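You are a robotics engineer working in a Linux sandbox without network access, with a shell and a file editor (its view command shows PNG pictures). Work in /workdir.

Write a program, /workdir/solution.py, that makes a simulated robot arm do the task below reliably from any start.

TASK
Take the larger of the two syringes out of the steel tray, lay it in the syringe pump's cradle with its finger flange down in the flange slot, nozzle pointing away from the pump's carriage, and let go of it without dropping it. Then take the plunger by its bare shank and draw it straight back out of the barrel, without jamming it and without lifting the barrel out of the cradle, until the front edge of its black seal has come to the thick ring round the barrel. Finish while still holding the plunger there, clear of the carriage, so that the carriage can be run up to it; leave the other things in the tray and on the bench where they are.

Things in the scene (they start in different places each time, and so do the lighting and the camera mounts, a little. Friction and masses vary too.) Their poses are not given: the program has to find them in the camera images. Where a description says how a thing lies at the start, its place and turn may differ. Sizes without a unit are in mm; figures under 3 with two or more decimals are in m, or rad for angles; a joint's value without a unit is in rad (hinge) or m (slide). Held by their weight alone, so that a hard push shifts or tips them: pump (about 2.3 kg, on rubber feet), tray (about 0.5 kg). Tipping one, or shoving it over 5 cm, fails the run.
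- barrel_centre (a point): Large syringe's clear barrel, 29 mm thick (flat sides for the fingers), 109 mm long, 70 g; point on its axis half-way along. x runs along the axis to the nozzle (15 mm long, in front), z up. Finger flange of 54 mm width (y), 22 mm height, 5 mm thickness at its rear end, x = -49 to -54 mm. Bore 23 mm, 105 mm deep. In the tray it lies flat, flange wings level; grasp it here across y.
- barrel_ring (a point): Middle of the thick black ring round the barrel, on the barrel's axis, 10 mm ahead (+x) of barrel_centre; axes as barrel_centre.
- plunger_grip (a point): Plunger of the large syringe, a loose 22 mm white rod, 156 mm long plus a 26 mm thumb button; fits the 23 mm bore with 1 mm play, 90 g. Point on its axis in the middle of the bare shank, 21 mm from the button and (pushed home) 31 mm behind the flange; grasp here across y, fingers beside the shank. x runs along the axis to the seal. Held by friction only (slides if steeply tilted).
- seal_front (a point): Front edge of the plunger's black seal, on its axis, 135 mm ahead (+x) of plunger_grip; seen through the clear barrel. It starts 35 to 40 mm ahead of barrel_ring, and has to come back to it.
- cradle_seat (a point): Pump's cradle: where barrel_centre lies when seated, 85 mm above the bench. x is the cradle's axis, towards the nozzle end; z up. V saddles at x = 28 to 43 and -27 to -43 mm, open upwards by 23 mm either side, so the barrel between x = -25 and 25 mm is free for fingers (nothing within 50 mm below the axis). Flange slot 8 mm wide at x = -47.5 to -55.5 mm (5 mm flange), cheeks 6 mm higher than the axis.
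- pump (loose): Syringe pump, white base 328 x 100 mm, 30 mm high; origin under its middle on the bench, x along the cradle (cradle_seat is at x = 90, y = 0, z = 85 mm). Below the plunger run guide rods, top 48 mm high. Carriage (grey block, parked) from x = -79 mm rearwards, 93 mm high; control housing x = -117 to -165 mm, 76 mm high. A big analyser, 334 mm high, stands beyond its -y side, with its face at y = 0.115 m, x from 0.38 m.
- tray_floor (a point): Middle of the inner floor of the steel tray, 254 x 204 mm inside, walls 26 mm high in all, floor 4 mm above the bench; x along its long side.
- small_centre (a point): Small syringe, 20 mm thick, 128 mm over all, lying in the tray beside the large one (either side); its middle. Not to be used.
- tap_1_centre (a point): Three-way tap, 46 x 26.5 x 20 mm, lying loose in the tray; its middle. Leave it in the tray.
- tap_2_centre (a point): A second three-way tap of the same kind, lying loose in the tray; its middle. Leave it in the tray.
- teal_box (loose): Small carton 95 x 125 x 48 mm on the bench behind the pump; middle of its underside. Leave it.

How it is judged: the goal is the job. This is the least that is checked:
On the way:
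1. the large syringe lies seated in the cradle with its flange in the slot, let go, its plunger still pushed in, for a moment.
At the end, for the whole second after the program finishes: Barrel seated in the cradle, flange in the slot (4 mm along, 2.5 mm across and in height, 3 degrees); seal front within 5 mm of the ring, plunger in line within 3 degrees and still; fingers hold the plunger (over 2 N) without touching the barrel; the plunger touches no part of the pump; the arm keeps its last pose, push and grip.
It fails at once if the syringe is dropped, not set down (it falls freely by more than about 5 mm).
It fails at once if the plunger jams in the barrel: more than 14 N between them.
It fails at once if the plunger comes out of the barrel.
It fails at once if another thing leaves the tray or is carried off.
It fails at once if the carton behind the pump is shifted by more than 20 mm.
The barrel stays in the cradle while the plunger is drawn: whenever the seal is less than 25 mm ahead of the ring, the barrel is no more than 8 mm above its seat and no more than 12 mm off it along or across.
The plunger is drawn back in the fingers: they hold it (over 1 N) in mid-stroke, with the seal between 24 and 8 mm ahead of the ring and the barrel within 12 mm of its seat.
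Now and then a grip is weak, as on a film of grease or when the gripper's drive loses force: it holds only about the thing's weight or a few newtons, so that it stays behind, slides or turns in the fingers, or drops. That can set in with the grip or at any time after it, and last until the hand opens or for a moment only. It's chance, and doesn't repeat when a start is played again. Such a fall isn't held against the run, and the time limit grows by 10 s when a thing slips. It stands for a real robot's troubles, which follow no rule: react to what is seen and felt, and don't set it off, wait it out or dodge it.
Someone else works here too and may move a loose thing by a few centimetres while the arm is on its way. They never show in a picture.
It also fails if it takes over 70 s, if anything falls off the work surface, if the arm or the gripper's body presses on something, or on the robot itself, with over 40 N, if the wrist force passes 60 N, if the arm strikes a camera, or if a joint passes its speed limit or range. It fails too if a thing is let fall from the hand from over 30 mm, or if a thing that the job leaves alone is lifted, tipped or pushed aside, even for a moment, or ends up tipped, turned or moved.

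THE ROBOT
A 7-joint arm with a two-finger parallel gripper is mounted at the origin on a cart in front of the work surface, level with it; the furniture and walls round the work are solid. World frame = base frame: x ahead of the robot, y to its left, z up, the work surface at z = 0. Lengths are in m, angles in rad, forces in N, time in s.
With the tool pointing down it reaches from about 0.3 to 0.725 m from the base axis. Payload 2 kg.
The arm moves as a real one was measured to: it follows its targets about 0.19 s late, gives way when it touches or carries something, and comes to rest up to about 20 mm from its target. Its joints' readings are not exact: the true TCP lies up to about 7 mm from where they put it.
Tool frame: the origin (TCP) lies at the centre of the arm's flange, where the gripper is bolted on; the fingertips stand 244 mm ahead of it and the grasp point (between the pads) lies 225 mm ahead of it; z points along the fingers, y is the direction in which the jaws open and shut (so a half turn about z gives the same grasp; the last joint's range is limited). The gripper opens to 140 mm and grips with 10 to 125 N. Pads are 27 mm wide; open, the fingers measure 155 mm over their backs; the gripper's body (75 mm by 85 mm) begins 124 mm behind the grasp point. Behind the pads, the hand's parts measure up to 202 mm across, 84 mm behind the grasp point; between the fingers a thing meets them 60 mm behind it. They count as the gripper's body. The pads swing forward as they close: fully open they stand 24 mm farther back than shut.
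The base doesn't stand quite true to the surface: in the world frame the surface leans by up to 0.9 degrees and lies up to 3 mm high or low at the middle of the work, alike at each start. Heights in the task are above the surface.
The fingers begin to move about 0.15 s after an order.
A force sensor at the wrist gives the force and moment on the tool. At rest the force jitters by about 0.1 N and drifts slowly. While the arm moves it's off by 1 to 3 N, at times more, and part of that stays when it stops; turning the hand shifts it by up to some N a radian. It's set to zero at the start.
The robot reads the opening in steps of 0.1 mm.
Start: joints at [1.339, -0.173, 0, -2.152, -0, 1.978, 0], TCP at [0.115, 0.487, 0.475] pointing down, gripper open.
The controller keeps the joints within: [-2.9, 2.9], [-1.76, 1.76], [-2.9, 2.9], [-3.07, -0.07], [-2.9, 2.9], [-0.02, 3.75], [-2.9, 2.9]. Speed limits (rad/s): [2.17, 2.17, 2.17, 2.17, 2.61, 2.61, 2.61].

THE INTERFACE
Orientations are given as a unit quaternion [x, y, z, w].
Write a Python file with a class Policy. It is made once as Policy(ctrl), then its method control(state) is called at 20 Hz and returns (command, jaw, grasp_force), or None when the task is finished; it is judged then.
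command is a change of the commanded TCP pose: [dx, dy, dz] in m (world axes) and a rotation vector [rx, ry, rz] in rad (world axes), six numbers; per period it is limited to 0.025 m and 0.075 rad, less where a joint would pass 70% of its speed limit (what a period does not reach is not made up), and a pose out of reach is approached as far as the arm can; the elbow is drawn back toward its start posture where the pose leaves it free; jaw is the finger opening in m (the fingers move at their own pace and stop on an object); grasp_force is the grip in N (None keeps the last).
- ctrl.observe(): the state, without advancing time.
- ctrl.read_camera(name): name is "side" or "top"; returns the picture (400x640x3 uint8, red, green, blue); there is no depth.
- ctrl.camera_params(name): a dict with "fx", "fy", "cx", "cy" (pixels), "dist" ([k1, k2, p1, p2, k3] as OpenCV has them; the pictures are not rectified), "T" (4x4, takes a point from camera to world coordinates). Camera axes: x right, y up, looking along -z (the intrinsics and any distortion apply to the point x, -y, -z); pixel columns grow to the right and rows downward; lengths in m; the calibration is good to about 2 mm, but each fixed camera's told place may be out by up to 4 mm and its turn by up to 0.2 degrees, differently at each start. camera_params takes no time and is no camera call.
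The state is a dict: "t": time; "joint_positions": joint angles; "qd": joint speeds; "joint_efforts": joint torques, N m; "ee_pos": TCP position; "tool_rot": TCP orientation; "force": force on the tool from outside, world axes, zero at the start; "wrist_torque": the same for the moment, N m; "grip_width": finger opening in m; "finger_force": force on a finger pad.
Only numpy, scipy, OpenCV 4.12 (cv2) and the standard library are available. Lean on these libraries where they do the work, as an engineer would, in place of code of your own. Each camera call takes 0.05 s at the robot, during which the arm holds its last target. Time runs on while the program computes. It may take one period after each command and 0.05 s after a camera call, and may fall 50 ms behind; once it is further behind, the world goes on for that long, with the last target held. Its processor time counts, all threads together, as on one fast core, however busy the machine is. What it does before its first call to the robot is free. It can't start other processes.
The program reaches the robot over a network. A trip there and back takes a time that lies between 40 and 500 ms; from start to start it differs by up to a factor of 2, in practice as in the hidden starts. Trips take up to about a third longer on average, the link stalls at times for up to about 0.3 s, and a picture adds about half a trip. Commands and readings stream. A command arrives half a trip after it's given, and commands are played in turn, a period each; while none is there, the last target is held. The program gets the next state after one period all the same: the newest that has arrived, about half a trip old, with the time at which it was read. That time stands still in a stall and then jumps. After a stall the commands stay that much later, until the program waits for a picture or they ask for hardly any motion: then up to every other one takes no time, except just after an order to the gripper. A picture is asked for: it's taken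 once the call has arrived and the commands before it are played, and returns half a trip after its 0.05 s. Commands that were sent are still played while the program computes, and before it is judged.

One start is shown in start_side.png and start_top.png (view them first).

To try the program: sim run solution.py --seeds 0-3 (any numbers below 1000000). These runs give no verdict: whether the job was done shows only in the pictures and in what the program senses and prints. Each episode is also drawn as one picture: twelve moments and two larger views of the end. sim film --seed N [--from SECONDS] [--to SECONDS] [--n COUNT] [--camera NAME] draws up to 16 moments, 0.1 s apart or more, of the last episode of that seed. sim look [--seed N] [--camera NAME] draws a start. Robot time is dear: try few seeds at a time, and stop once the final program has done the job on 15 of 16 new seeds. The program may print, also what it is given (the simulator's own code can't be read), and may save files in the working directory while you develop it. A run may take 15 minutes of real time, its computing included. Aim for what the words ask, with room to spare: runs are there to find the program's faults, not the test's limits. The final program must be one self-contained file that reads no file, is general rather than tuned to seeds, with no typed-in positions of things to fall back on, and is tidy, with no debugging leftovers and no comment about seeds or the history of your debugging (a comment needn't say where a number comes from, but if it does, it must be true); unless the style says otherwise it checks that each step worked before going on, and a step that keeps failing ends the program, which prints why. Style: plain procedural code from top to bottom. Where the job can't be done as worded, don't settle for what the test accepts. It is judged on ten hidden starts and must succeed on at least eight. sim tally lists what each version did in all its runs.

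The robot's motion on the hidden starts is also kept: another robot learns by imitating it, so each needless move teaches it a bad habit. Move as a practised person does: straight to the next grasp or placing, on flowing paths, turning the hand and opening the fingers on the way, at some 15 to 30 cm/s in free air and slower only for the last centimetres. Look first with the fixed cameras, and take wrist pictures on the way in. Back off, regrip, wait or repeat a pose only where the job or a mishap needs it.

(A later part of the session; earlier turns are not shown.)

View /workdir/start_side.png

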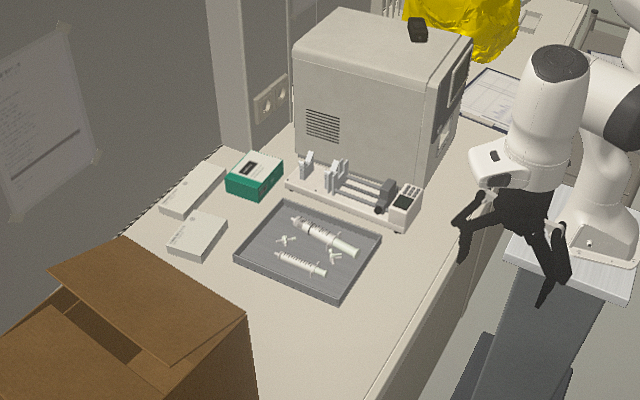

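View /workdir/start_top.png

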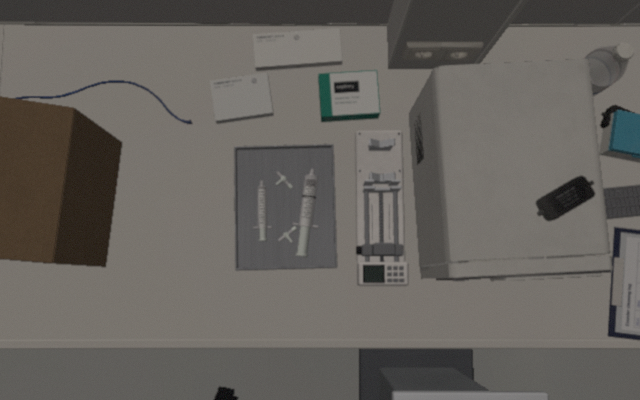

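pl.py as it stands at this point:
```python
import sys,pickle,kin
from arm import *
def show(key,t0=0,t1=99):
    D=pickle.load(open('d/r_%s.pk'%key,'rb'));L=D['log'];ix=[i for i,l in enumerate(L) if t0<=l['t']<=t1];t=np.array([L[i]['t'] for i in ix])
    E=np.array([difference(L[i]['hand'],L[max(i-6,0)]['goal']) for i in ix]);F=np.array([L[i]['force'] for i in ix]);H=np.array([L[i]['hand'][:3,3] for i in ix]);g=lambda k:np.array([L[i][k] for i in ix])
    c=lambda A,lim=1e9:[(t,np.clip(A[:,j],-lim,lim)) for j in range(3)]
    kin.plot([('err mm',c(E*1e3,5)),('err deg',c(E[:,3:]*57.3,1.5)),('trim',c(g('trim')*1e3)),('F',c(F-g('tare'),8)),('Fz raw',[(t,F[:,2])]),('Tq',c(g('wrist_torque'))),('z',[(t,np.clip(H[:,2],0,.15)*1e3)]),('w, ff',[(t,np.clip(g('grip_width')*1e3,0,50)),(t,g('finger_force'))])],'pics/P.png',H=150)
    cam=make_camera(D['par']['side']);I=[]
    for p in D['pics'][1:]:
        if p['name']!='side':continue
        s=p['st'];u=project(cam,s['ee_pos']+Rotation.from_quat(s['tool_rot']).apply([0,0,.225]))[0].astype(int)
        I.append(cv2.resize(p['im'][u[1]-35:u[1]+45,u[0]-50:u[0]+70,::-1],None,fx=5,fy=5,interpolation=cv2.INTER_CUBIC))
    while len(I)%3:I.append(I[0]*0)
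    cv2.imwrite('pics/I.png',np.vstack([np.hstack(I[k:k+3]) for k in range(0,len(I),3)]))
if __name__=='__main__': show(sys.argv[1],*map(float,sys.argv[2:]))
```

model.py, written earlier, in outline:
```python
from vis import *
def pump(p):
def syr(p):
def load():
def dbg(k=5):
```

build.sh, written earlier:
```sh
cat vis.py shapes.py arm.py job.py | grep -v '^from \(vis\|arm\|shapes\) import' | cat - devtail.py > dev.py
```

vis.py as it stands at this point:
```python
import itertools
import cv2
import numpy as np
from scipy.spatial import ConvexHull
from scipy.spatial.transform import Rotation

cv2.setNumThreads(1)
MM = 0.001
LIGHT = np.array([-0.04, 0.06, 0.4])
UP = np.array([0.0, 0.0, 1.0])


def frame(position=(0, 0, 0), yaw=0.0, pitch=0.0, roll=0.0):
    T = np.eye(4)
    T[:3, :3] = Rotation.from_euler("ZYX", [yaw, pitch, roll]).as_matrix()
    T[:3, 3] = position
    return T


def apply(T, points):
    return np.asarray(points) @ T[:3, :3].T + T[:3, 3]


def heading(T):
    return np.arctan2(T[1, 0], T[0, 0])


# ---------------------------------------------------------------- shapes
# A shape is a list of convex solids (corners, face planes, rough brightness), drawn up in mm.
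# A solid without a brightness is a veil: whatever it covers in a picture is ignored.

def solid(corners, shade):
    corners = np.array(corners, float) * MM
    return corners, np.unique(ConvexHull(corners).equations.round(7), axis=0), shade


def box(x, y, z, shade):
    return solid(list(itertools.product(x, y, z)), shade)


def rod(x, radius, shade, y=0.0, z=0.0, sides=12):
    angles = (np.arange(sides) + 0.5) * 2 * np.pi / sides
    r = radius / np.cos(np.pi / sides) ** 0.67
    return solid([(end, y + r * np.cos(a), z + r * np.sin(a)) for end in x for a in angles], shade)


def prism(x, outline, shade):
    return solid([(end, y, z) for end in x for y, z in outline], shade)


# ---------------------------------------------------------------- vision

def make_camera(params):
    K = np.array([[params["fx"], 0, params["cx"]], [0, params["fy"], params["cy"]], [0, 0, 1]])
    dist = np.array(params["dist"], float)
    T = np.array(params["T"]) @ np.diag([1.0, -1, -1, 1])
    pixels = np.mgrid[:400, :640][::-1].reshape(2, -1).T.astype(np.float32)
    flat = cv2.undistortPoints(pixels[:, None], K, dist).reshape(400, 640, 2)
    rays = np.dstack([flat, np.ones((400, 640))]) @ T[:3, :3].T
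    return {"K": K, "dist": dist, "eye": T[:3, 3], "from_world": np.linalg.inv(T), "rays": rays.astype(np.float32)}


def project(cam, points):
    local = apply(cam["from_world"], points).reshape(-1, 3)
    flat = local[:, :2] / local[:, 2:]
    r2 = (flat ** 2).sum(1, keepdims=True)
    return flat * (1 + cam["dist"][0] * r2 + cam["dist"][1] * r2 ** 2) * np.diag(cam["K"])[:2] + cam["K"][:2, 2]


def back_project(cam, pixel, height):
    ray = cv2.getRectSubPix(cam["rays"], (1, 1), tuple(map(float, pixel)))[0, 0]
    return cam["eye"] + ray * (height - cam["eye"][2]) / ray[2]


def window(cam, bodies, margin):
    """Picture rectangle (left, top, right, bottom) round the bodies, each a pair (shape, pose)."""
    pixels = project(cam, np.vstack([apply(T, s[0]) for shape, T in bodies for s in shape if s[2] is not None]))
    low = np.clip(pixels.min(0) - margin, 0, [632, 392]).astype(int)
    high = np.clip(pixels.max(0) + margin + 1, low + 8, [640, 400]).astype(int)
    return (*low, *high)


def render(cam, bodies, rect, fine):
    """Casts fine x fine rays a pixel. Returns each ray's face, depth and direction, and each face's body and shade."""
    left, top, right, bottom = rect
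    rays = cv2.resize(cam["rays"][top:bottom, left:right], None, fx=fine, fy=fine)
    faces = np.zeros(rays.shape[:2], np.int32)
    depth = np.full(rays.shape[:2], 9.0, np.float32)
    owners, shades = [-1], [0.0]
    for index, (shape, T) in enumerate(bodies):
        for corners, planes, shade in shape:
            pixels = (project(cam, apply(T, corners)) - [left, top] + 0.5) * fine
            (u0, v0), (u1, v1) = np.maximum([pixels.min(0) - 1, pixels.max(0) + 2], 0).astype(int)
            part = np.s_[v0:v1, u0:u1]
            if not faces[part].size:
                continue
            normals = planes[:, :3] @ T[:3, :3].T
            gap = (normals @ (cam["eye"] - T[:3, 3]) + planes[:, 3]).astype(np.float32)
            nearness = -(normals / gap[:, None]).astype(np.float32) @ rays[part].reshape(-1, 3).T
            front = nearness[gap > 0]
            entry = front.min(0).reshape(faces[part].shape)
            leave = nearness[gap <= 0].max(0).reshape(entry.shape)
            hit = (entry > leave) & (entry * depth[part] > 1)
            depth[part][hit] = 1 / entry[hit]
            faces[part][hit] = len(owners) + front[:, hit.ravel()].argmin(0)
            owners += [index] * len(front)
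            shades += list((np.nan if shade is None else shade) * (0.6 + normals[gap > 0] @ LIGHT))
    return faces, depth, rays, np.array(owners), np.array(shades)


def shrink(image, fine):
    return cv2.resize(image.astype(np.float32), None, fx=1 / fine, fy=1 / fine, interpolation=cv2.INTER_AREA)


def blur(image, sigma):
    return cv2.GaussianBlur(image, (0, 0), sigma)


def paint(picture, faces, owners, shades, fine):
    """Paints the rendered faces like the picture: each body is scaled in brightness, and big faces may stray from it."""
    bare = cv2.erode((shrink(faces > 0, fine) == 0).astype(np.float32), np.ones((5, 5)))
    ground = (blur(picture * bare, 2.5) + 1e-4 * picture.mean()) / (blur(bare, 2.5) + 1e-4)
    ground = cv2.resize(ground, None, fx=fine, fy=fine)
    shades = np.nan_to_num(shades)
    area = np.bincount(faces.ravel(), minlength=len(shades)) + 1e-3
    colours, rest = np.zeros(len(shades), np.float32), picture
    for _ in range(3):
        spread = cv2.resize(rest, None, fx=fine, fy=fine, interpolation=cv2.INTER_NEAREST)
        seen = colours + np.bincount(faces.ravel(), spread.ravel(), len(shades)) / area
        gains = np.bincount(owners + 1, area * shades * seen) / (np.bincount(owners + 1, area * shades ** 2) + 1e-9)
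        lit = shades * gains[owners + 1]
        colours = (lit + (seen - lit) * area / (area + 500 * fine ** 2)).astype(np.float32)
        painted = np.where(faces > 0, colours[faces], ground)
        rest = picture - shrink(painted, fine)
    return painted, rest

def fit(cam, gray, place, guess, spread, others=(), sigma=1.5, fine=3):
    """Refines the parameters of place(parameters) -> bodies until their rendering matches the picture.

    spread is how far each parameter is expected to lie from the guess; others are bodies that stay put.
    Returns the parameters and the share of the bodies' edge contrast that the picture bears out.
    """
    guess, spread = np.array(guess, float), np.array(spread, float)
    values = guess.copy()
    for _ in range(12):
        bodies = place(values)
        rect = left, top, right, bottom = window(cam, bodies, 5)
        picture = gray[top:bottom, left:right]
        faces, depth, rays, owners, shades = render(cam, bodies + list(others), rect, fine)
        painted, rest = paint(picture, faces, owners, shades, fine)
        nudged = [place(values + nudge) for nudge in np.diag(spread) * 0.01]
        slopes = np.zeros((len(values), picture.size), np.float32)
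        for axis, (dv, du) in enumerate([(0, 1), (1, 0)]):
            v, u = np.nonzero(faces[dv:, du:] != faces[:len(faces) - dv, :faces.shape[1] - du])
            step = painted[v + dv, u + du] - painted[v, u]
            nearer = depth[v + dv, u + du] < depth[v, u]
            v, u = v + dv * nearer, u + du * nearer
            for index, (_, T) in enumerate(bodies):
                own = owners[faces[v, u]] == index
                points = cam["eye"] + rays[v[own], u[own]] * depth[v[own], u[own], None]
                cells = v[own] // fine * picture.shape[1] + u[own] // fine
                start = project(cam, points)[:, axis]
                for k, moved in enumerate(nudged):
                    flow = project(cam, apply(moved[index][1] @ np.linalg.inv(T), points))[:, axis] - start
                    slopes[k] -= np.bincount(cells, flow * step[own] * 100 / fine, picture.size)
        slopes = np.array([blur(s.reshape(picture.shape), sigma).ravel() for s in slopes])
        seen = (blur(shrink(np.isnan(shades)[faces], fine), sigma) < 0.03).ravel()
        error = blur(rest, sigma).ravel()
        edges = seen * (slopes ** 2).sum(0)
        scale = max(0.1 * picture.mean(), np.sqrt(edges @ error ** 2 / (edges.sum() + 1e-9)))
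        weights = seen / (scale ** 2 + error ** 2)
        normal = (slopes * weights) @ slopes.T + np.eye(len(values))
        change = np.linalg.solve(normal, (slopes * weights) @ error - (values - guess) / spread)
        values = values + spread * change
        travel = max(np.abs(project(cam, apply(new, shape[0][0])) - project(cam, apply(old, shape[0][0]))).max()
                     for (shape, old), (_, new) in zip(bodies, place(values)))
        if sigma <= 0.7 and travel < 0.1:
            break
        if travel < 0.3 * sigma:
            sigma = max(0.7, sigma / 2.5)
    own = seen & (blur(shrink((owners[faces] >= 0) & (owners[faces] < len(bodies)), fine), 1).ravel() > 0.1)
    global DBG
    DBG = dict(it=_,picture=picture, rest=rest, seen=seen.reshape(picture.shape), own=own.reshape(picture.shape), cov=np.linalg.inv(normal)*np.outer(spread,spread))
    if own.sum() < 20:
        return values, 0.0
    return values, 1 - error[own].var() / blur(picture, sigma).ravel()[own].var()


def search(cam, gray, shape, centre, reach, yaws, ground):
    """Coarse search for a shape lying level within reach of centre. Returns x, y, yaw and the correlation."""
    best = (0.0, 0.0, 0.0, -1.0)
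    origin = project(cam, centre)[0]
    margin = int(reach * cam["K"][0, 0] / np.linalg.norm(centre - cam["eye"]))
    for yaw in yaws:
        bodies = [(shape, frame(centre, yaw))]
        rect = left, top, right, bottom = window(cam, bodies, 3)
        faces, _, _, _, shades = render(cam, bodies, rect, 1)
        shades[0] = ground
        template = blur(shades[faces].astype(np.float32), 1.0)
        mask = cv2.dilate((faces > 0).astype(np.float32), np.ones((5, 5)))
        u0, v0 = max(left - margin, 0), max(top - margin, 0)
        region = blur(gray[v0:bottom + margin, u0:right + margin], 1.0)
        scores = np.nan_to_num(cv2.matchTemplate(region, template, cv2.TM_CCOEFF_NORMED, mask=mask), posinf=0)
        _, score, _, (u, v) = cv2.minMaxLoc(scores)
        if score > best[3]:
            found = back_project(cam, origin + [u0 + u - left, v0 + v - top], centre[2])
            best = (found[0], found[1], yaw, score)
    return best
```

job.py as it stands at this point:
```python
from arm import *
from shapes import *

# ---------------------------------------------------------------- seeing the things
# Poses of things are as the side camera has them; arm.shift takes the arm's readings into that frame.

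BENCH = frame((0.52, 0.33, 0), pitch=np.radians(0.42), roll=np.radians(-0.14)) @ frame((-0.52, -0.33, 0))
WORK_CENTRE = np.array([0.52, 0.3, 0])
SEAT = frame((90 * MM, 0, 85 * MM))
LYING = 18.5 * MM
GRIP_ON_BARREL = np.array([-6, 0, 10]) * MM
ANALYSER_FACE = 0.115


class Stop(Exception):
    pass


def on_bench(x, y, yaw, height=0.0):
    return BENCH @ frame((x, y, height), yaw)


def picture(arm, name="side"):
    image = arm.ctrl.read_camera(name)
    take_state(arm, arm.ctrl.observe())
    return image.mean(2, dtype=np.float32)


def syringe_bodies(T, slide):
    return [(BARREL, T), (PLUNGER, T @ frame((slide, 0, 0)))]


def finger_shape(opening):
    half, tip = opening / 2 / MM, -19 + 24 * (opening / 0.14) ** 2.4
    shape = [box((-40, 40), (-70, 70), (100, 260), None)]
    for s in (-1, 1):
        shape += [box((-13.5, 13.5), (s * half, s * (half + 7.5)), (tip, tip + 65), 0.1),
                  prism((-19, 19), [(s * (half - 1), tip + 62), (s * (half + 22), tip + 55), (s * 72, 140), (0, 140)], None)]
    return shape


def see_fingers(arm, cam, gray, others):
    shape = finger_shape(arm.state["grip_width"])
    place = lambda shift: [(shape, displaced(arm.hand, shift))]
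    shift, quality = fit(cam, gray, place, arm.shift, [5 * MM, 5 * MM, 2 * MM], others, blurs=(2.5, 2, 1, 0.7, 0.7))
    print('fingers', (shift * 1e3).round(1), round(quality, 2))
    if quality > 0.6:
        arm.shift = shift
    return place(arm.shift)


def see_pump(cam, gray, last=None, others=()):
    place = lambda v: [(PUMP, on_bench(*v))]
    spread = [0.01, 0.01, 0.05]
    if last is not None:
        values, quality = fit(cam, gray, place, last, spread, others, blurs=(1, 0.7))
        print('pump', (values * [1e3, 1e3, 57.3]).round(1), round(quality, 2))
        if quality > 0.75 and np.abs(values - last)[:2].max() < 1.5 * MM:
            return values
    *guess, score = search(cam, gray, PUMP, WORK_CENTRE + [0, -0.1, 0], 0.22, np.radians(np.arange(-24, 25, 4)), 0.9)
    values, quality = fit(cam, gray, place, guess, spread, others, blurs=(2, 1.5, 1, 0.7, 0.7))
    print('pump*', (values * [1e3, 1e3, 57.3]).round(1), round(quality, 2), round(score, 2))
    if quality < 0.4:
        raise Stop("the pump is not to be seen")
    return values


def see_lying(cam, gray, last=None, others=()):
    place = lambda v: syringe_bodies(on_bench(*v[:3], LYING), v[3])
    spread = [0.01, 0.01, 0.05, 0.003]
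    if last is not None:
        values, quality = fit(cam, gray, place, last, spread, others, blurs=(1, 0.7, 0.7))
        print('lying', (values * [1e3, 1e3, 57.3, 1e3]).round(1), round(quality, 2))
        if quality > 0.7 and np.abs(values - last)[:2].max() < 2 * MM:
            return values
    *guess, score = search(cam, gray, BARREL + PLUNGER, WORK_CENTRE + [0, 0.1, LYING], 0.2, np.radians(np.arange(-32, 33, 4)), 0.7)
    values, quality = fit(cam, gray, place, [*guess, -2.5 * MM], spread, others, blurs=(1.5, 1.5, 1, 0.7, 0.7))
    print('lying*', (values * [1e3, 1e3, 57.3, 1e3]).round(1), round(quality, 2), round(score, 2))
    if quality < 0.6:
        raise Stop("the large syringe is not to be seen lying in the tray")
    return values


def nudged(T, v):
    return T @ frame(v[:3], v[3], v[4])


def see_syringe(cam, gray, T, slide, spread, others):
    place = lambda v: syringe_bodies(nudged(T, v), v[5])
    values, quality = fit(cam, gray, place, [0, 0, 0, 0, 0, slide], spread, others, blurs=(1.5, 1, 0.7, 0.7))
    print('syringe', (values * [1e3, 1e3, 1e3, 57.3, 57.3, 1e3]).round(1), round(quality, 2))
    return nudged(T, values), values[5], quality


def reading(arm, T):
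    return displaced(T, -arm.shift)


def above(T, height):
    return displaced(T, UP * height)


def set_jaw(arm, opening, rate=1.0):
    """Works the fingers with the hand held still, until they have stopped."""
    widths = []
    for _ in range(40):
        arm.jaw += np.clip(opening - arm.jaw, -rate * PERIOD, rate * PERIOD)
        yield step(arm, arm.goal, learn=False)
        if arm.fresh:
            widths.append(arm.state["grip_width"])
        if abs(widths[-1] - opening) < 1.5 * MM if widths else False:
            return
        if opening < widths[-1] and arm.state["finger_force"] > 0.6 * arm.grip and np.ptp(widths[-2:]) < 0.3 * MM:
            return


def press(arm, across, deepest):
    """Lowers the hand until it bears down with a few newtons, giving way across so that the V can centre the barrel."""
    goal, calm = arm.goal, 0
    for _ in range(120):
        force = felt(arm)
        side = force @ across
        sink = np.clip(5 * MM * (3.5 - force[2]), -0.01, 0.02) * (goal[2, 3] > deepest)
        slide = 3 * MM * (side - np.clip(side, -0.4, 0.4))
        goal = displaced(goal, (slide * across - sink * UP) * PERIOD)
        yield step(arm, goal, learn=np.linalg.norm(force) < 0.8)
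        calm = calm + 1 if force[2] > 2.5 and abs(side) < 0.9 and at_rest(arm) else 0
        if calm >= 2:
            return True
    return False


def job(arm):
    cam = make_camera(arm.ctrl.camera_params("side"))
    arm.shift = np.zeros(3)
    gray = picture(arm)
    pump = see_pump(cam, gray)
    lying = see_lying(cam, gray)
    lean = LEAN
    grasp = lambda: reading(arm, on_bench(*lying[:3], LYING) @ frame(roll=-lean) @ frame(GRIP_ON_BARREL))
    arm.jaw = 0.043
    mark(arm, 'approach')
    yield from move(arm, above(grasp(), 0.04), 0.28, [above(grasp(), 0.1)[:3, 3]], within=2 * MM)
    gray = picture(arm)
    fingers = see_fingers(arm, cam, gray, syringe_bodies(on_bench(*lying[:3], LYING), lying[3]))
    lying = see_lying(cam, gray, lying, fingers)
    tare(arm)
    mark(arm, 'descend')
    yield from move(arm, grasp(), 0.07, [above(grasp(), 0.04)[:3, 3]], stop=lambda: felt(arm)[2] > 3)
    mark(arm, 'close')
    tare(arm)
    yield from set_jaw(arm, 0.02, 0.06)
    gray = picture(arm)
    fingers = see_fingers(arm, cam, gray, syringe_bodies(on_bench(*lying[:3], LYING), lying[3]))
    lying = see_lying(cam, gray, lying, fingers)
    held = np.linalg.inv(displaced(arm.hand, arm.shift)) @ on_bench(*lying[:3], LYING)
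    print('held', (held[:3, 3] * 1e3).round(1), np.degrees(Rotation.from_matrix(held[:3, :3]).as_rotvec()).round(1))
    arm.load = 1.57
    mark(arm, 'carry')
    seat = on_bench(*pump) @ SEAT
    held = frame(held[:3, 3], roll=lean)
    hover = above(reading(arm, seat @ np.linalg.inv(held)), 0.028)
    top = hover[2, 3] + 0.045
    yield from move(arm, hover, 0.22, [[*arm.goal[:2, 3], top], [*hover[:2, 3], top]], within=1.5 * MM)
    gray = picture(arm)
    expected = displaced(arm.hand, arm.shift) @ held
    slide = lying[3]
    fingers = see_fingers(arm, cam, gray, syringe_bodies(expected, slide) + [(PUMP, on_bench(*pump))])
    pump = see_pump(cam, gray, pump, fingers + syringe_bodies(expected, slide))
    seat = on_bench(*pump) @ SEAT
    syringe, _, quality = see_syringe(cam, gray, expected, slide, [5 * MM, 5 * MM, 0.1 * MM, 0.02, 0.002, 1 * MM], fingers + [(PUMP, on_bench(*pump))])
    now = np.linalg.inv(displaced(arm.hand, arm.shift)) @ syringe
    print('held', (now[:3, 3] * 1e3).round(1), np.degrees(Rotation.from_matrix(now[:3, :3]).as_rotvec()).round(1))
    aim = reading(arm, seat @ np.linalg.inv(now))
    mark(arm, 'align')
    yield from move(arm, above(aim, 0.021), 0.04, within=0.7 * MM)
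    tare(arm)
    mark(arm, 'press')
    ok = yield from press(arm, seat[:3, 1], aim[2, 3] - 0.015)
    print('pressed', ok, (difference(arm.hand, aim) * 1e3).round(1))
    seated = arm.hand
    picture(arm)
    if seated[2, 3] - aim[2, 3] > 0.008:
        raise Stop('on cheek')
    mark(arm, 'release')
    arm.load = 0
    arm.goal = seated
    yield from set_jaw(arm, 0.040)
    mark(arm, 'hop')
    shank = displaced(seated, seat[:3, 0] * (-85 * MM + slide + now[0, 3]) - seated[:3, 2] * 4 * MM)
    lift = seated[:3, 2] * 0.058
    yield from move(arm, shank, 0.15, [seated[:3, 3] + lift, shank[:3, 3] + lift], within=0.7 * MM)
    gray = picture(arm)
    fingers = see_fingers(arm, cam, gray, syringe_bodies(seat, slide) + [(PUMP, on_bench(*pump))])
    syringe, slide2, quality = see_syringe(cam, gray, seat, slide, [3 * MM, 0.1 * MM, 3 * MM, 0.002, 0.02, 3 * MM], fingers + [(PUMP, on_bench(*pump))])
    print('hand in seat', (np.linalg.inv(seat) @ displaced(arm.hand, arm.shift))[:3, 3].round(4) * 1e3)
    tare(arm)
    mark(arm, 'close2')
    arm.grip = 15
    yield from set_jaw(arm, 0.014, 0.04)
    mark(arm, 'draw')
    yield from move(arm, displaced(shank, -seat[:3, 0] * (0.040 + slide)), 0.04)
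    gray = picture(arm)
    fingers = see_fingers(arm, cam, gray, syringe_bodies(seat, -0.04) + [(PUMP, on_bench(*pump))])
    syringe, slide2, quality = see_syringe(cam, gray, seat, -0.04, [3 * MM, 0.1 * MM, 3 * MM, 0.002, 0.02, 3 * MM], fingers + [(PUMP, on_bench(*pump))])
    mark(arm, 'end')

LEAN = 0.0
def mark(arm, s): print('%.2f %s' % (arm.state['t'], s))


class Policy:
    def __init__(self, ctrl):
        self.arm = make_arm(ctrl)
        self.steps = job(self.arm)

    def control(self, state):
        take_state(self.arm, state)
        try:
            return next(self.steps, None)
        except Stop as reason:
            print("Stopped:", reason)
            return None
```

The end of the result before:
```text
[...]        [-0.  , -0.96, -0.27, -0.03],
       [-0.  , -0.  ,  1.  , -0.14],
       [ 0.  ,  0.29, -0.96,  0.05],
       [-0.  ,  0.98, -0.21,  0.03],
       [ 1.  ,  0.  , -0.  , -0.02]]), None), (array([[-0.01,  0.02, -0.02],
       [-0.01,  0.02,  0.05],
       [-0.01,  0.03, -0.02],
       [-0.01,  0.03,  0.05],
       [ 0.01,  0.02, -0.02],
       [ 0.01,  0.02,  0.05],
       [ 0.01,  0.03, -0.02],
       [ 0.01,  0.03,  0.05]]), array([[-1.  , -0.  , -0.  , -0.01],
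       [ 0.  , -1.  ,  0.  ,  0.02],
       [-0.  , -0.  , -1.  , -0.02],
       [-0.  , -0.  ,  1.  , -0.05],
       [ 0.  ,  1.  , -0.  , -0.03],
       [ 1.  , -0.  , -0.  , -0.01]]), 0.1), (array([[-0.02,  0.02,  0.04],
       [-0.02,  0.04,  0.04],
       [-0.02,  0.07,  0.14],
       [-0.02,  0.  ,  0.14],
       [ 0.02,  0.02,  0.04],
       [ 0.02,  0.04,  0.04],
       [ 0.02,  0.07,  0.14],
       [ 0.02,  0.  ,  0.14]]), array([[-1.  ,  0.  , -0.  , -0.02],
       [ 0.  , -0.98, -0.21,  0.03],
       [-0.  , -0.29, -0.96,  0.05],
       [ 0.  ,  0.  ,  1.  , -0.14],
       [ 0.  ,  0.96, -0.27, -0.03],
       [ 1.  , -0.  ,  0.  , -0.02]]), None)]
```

```bash
cd /workdir; python3 - <<'E'
import re
s=open('vis.py').read();s=s.replace("DBG = dict(it=_,","DBG = dict(");open('vis.py','w').write(s)
s=open('job.py').read()
s=s.replace("half + 7.5","half + 5.8")
s=s.replace("""    place = lambda shift: [(shape, displaced(arm.hand, shift))]
    shift, quality = fit(cam, gray, place, arm.shift, [5 * MM, 5 * MM, 2 * MM], others, blurs=(2.5, 2, 1, 0.7, 0.7))
""","""    place = lambda v: [(shape, displaced(arm.hand, [*v[:2], arm.shift[2]]))]
    shift, quality = fit(cam, gray, place, arm.shift[:2], [0.01, 0.01], others, sigma=3)
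    shift = np.r_[shift, arm.shift[2]]
""")
s=re.sub(r", blurs=\([^)]*\)","",s)
s=s.replace("[:2].max() < 2 * MM","[:2].max() < 6 * MM")
s=s.replace("""    print('held', (held""","""    ray = cam["eye"] - arm.hand[:3, 3]
    arm.shift += ray * held[1, 3] / (ray @ arm.hand[:3, 1])
    print('SHIFT', (arm.shift * 1e3).round(1), arm.hand[:3, 3].round(3))
    held = np.linalg.inv(displaced(arm.hand, arm.shift)) @ on_bench(*lying[:3], LYING)
    print('held', (held""")
s=s.replace("arm.shift = np.zeros(3)","arm.shift = np.array([-4, 0, -3]) * MM")
open('job.py','w').write(s)
E
cat > go.sh <<'E'
sh build.sh; sim run dev.py --seeds $1 | tee o.txt; python3 pl.py $(grep -o 'log .*' o.txt | tail -1| cut -d' ' -f2) $2
E
sh go.sh 2 6
```

View /workdir/pics/P.png

View /workdir/pics/I.png

```text
seed 2: ran (16.52 s, 0.72 s of it while the program computed)
  peaks (forces smoothed over 0.04 s; joint_speed as a share of its limit): {'wrist_N': 3.17, 'joint_speed': 0.24}; upsets: ['pump was moved 19 mm at 9.3 s']
  printed:
    pump* [476.2 246.5  -7. ] 0.87 0.84
    lying* [487.8 490.2 -13.3  -2.3] 0.72 0.8
    0.26 approach
    fingers [-1.1  3.9 -3. ] 0.94
    lying [488.4 490.3 -13.1  -3.2] 0.86
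    4.58 descend
    6.88 close
    fingers [-1.6  5.3 -3. ] 0.95
    lying [488.8 492.1 -12.   -3.5] 0.82
    SHIFT [-2.2  6.4 -1.5] [0.484 0.487 0.032]
    held [  7.6  -0.  -11.7] [-0.1  0.1  1. ]
    8.12 carry
    fingers [-1.6  7.8 -1.5] 0.89
    pump [492.8 237.6  -7. ] 0.88
    pump* [492.9 237.6  -7. ] 0.88 0.82
    syringe [-1.1  3.1 -0.   1.4  0.1 -3.9] 0.77
    held [  6.    1.6 -11.7] [-0.   0.1  1.4]
    11.99 align
    14.07 press
    pressed True [-0.8 -0.2 15.7  1.2  1.3  1.8]
    Stopped: on cheek
    log 0.40468
seed 2 drawn, picture: /workdir/pics/film_15_2.png
1 run
```

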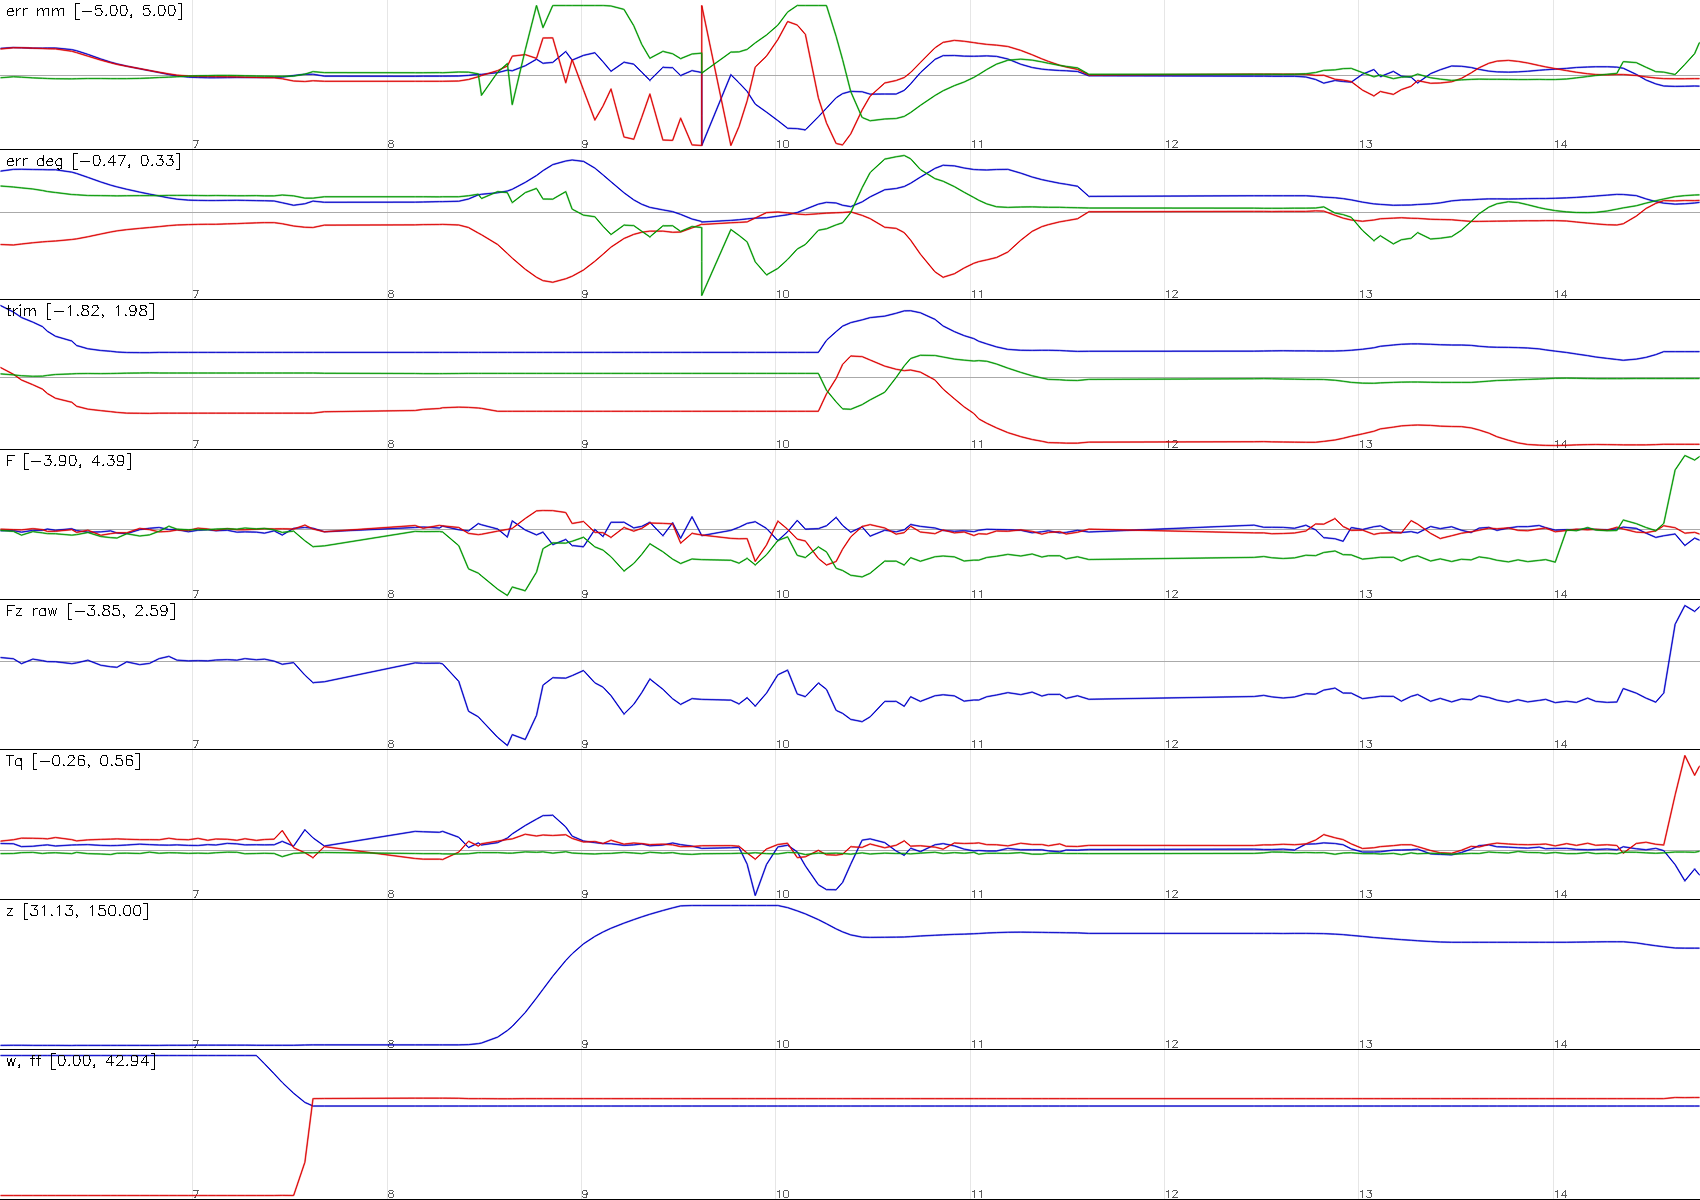

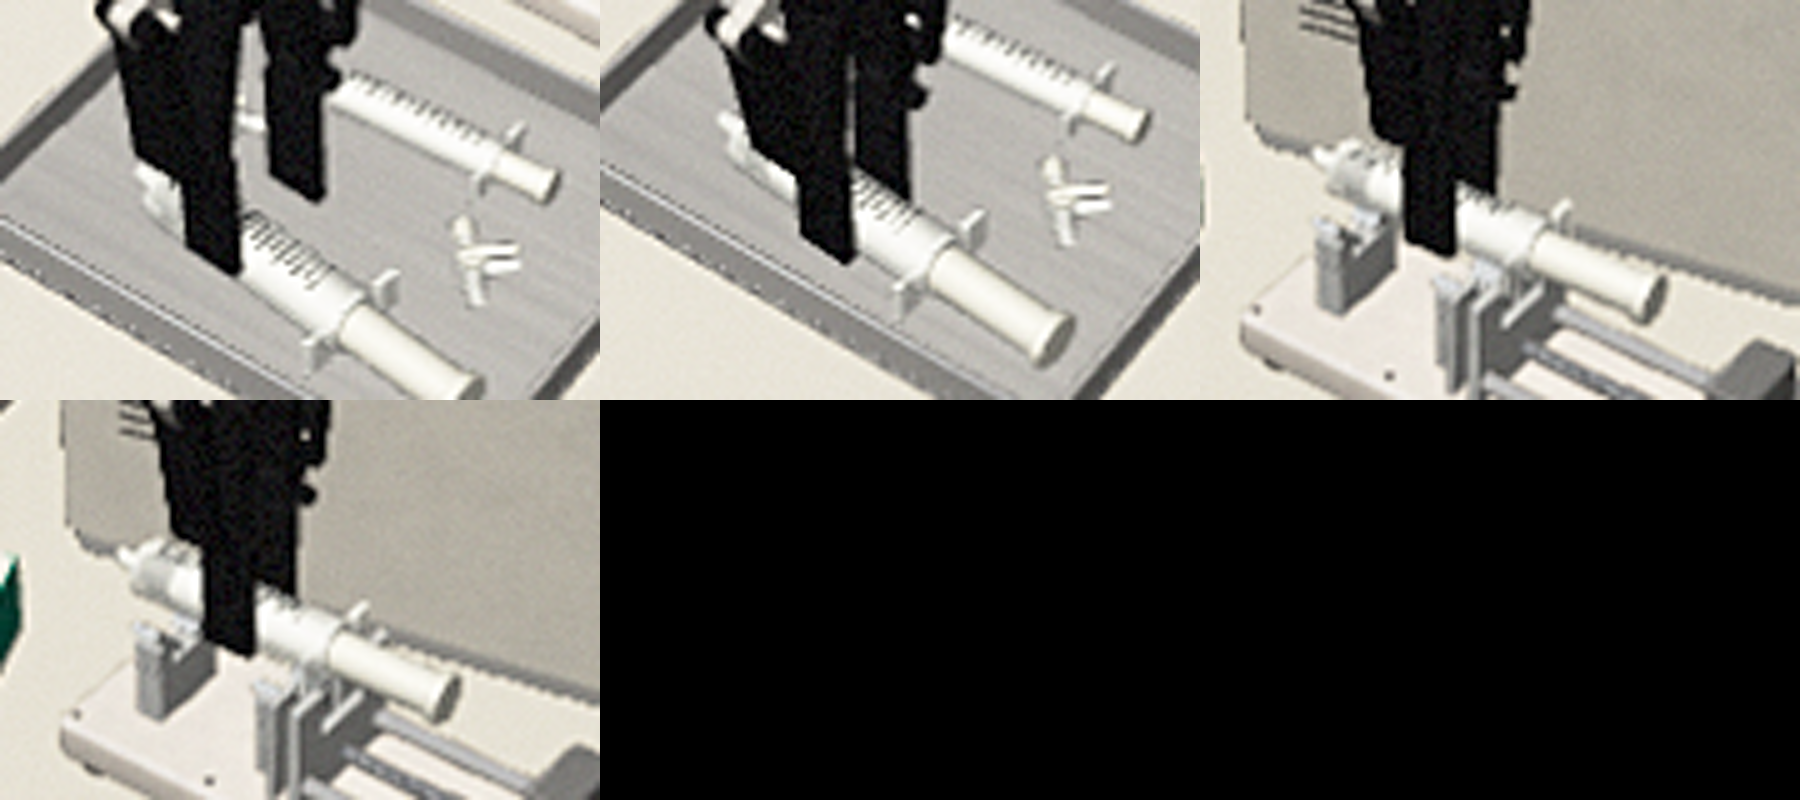

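```bash
cd /workdir; cat > t9.py <<'E'
from job import *
from model import dbg,stack
import pickle,glob,vis
np.set_printoptions(precision=2,suppress=True,linewidth=200)
D=pickle.load(open('d/r_0.40468.pk','rb'));cam=make_camera(D['par']['side']);I=[]
a=make_arm(None);a.shift=np.array([-2.2,6.4,-1.5])*MM
pump=np.array([.4929,.2376,-7/57.3]);held=frame(np.array([7.6,0,-11.7])*MM)
for k,p in enumerate(D['pics']):
    take_state(a,p['st']);g=p['im'].mean(2,dtype=np.float32)
    if k==0: see_lying(cam,g);I.append(dbg(7));continue
    if k==1: continue
    e=displaced(a.hand,a.shift)@held;o=[(PUMP,on_bench(*pump))]*(k>2)
    f=see_fingers(a,cam,g,syringe_bodies(e,-.003)+o)
    if k>2: pump=see_pump(cam,g,pump,f+syringe_bodies(e,-.003));o=[(PUMP,on_bench(*pump))]
    e=displaced(a.hand,a.shift)@held
    s,_,q=see_syringe(cam,g,e,-.003,[.005,.005,.0001,.02,.002,.001],f+o);I.append(dbg(7));print((np.linalg.inv(on_bench(*pump)@SEAT)@s)[:3,3]*1e3)
cv2.imwrite('pics/T.png',stack(I))
E
python3 t9.py
```

View /workdir/pics/T.png

```text
lying* [487.8 490.2 -13.3  -2.3] 0.72 0.8
fingers [-2.3  6.4 -1.5] 0.93
syringe [-0.  -0.  -0.   1.   0.  -3.3] 0.82
[-125.2   252.11  -66.5 ]
fingers [-2.5  9.5 -1.5] 0.91
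pump [492.9 237.6  -7. ] 0.88
syringe [-0.5  0.2 -0.   1.5  0.1 -3.9] 0.77
[-19.01   9.96  28.08]
fingers [-2.9 10.4 -1.5] 0.92
pump [492.9 237.6  -7. ] 0.88
syringe [-0.9 -0.3 -0.   1.6  0.1 -2.8] 0.81
[-1.8   0.23 16.08]
```

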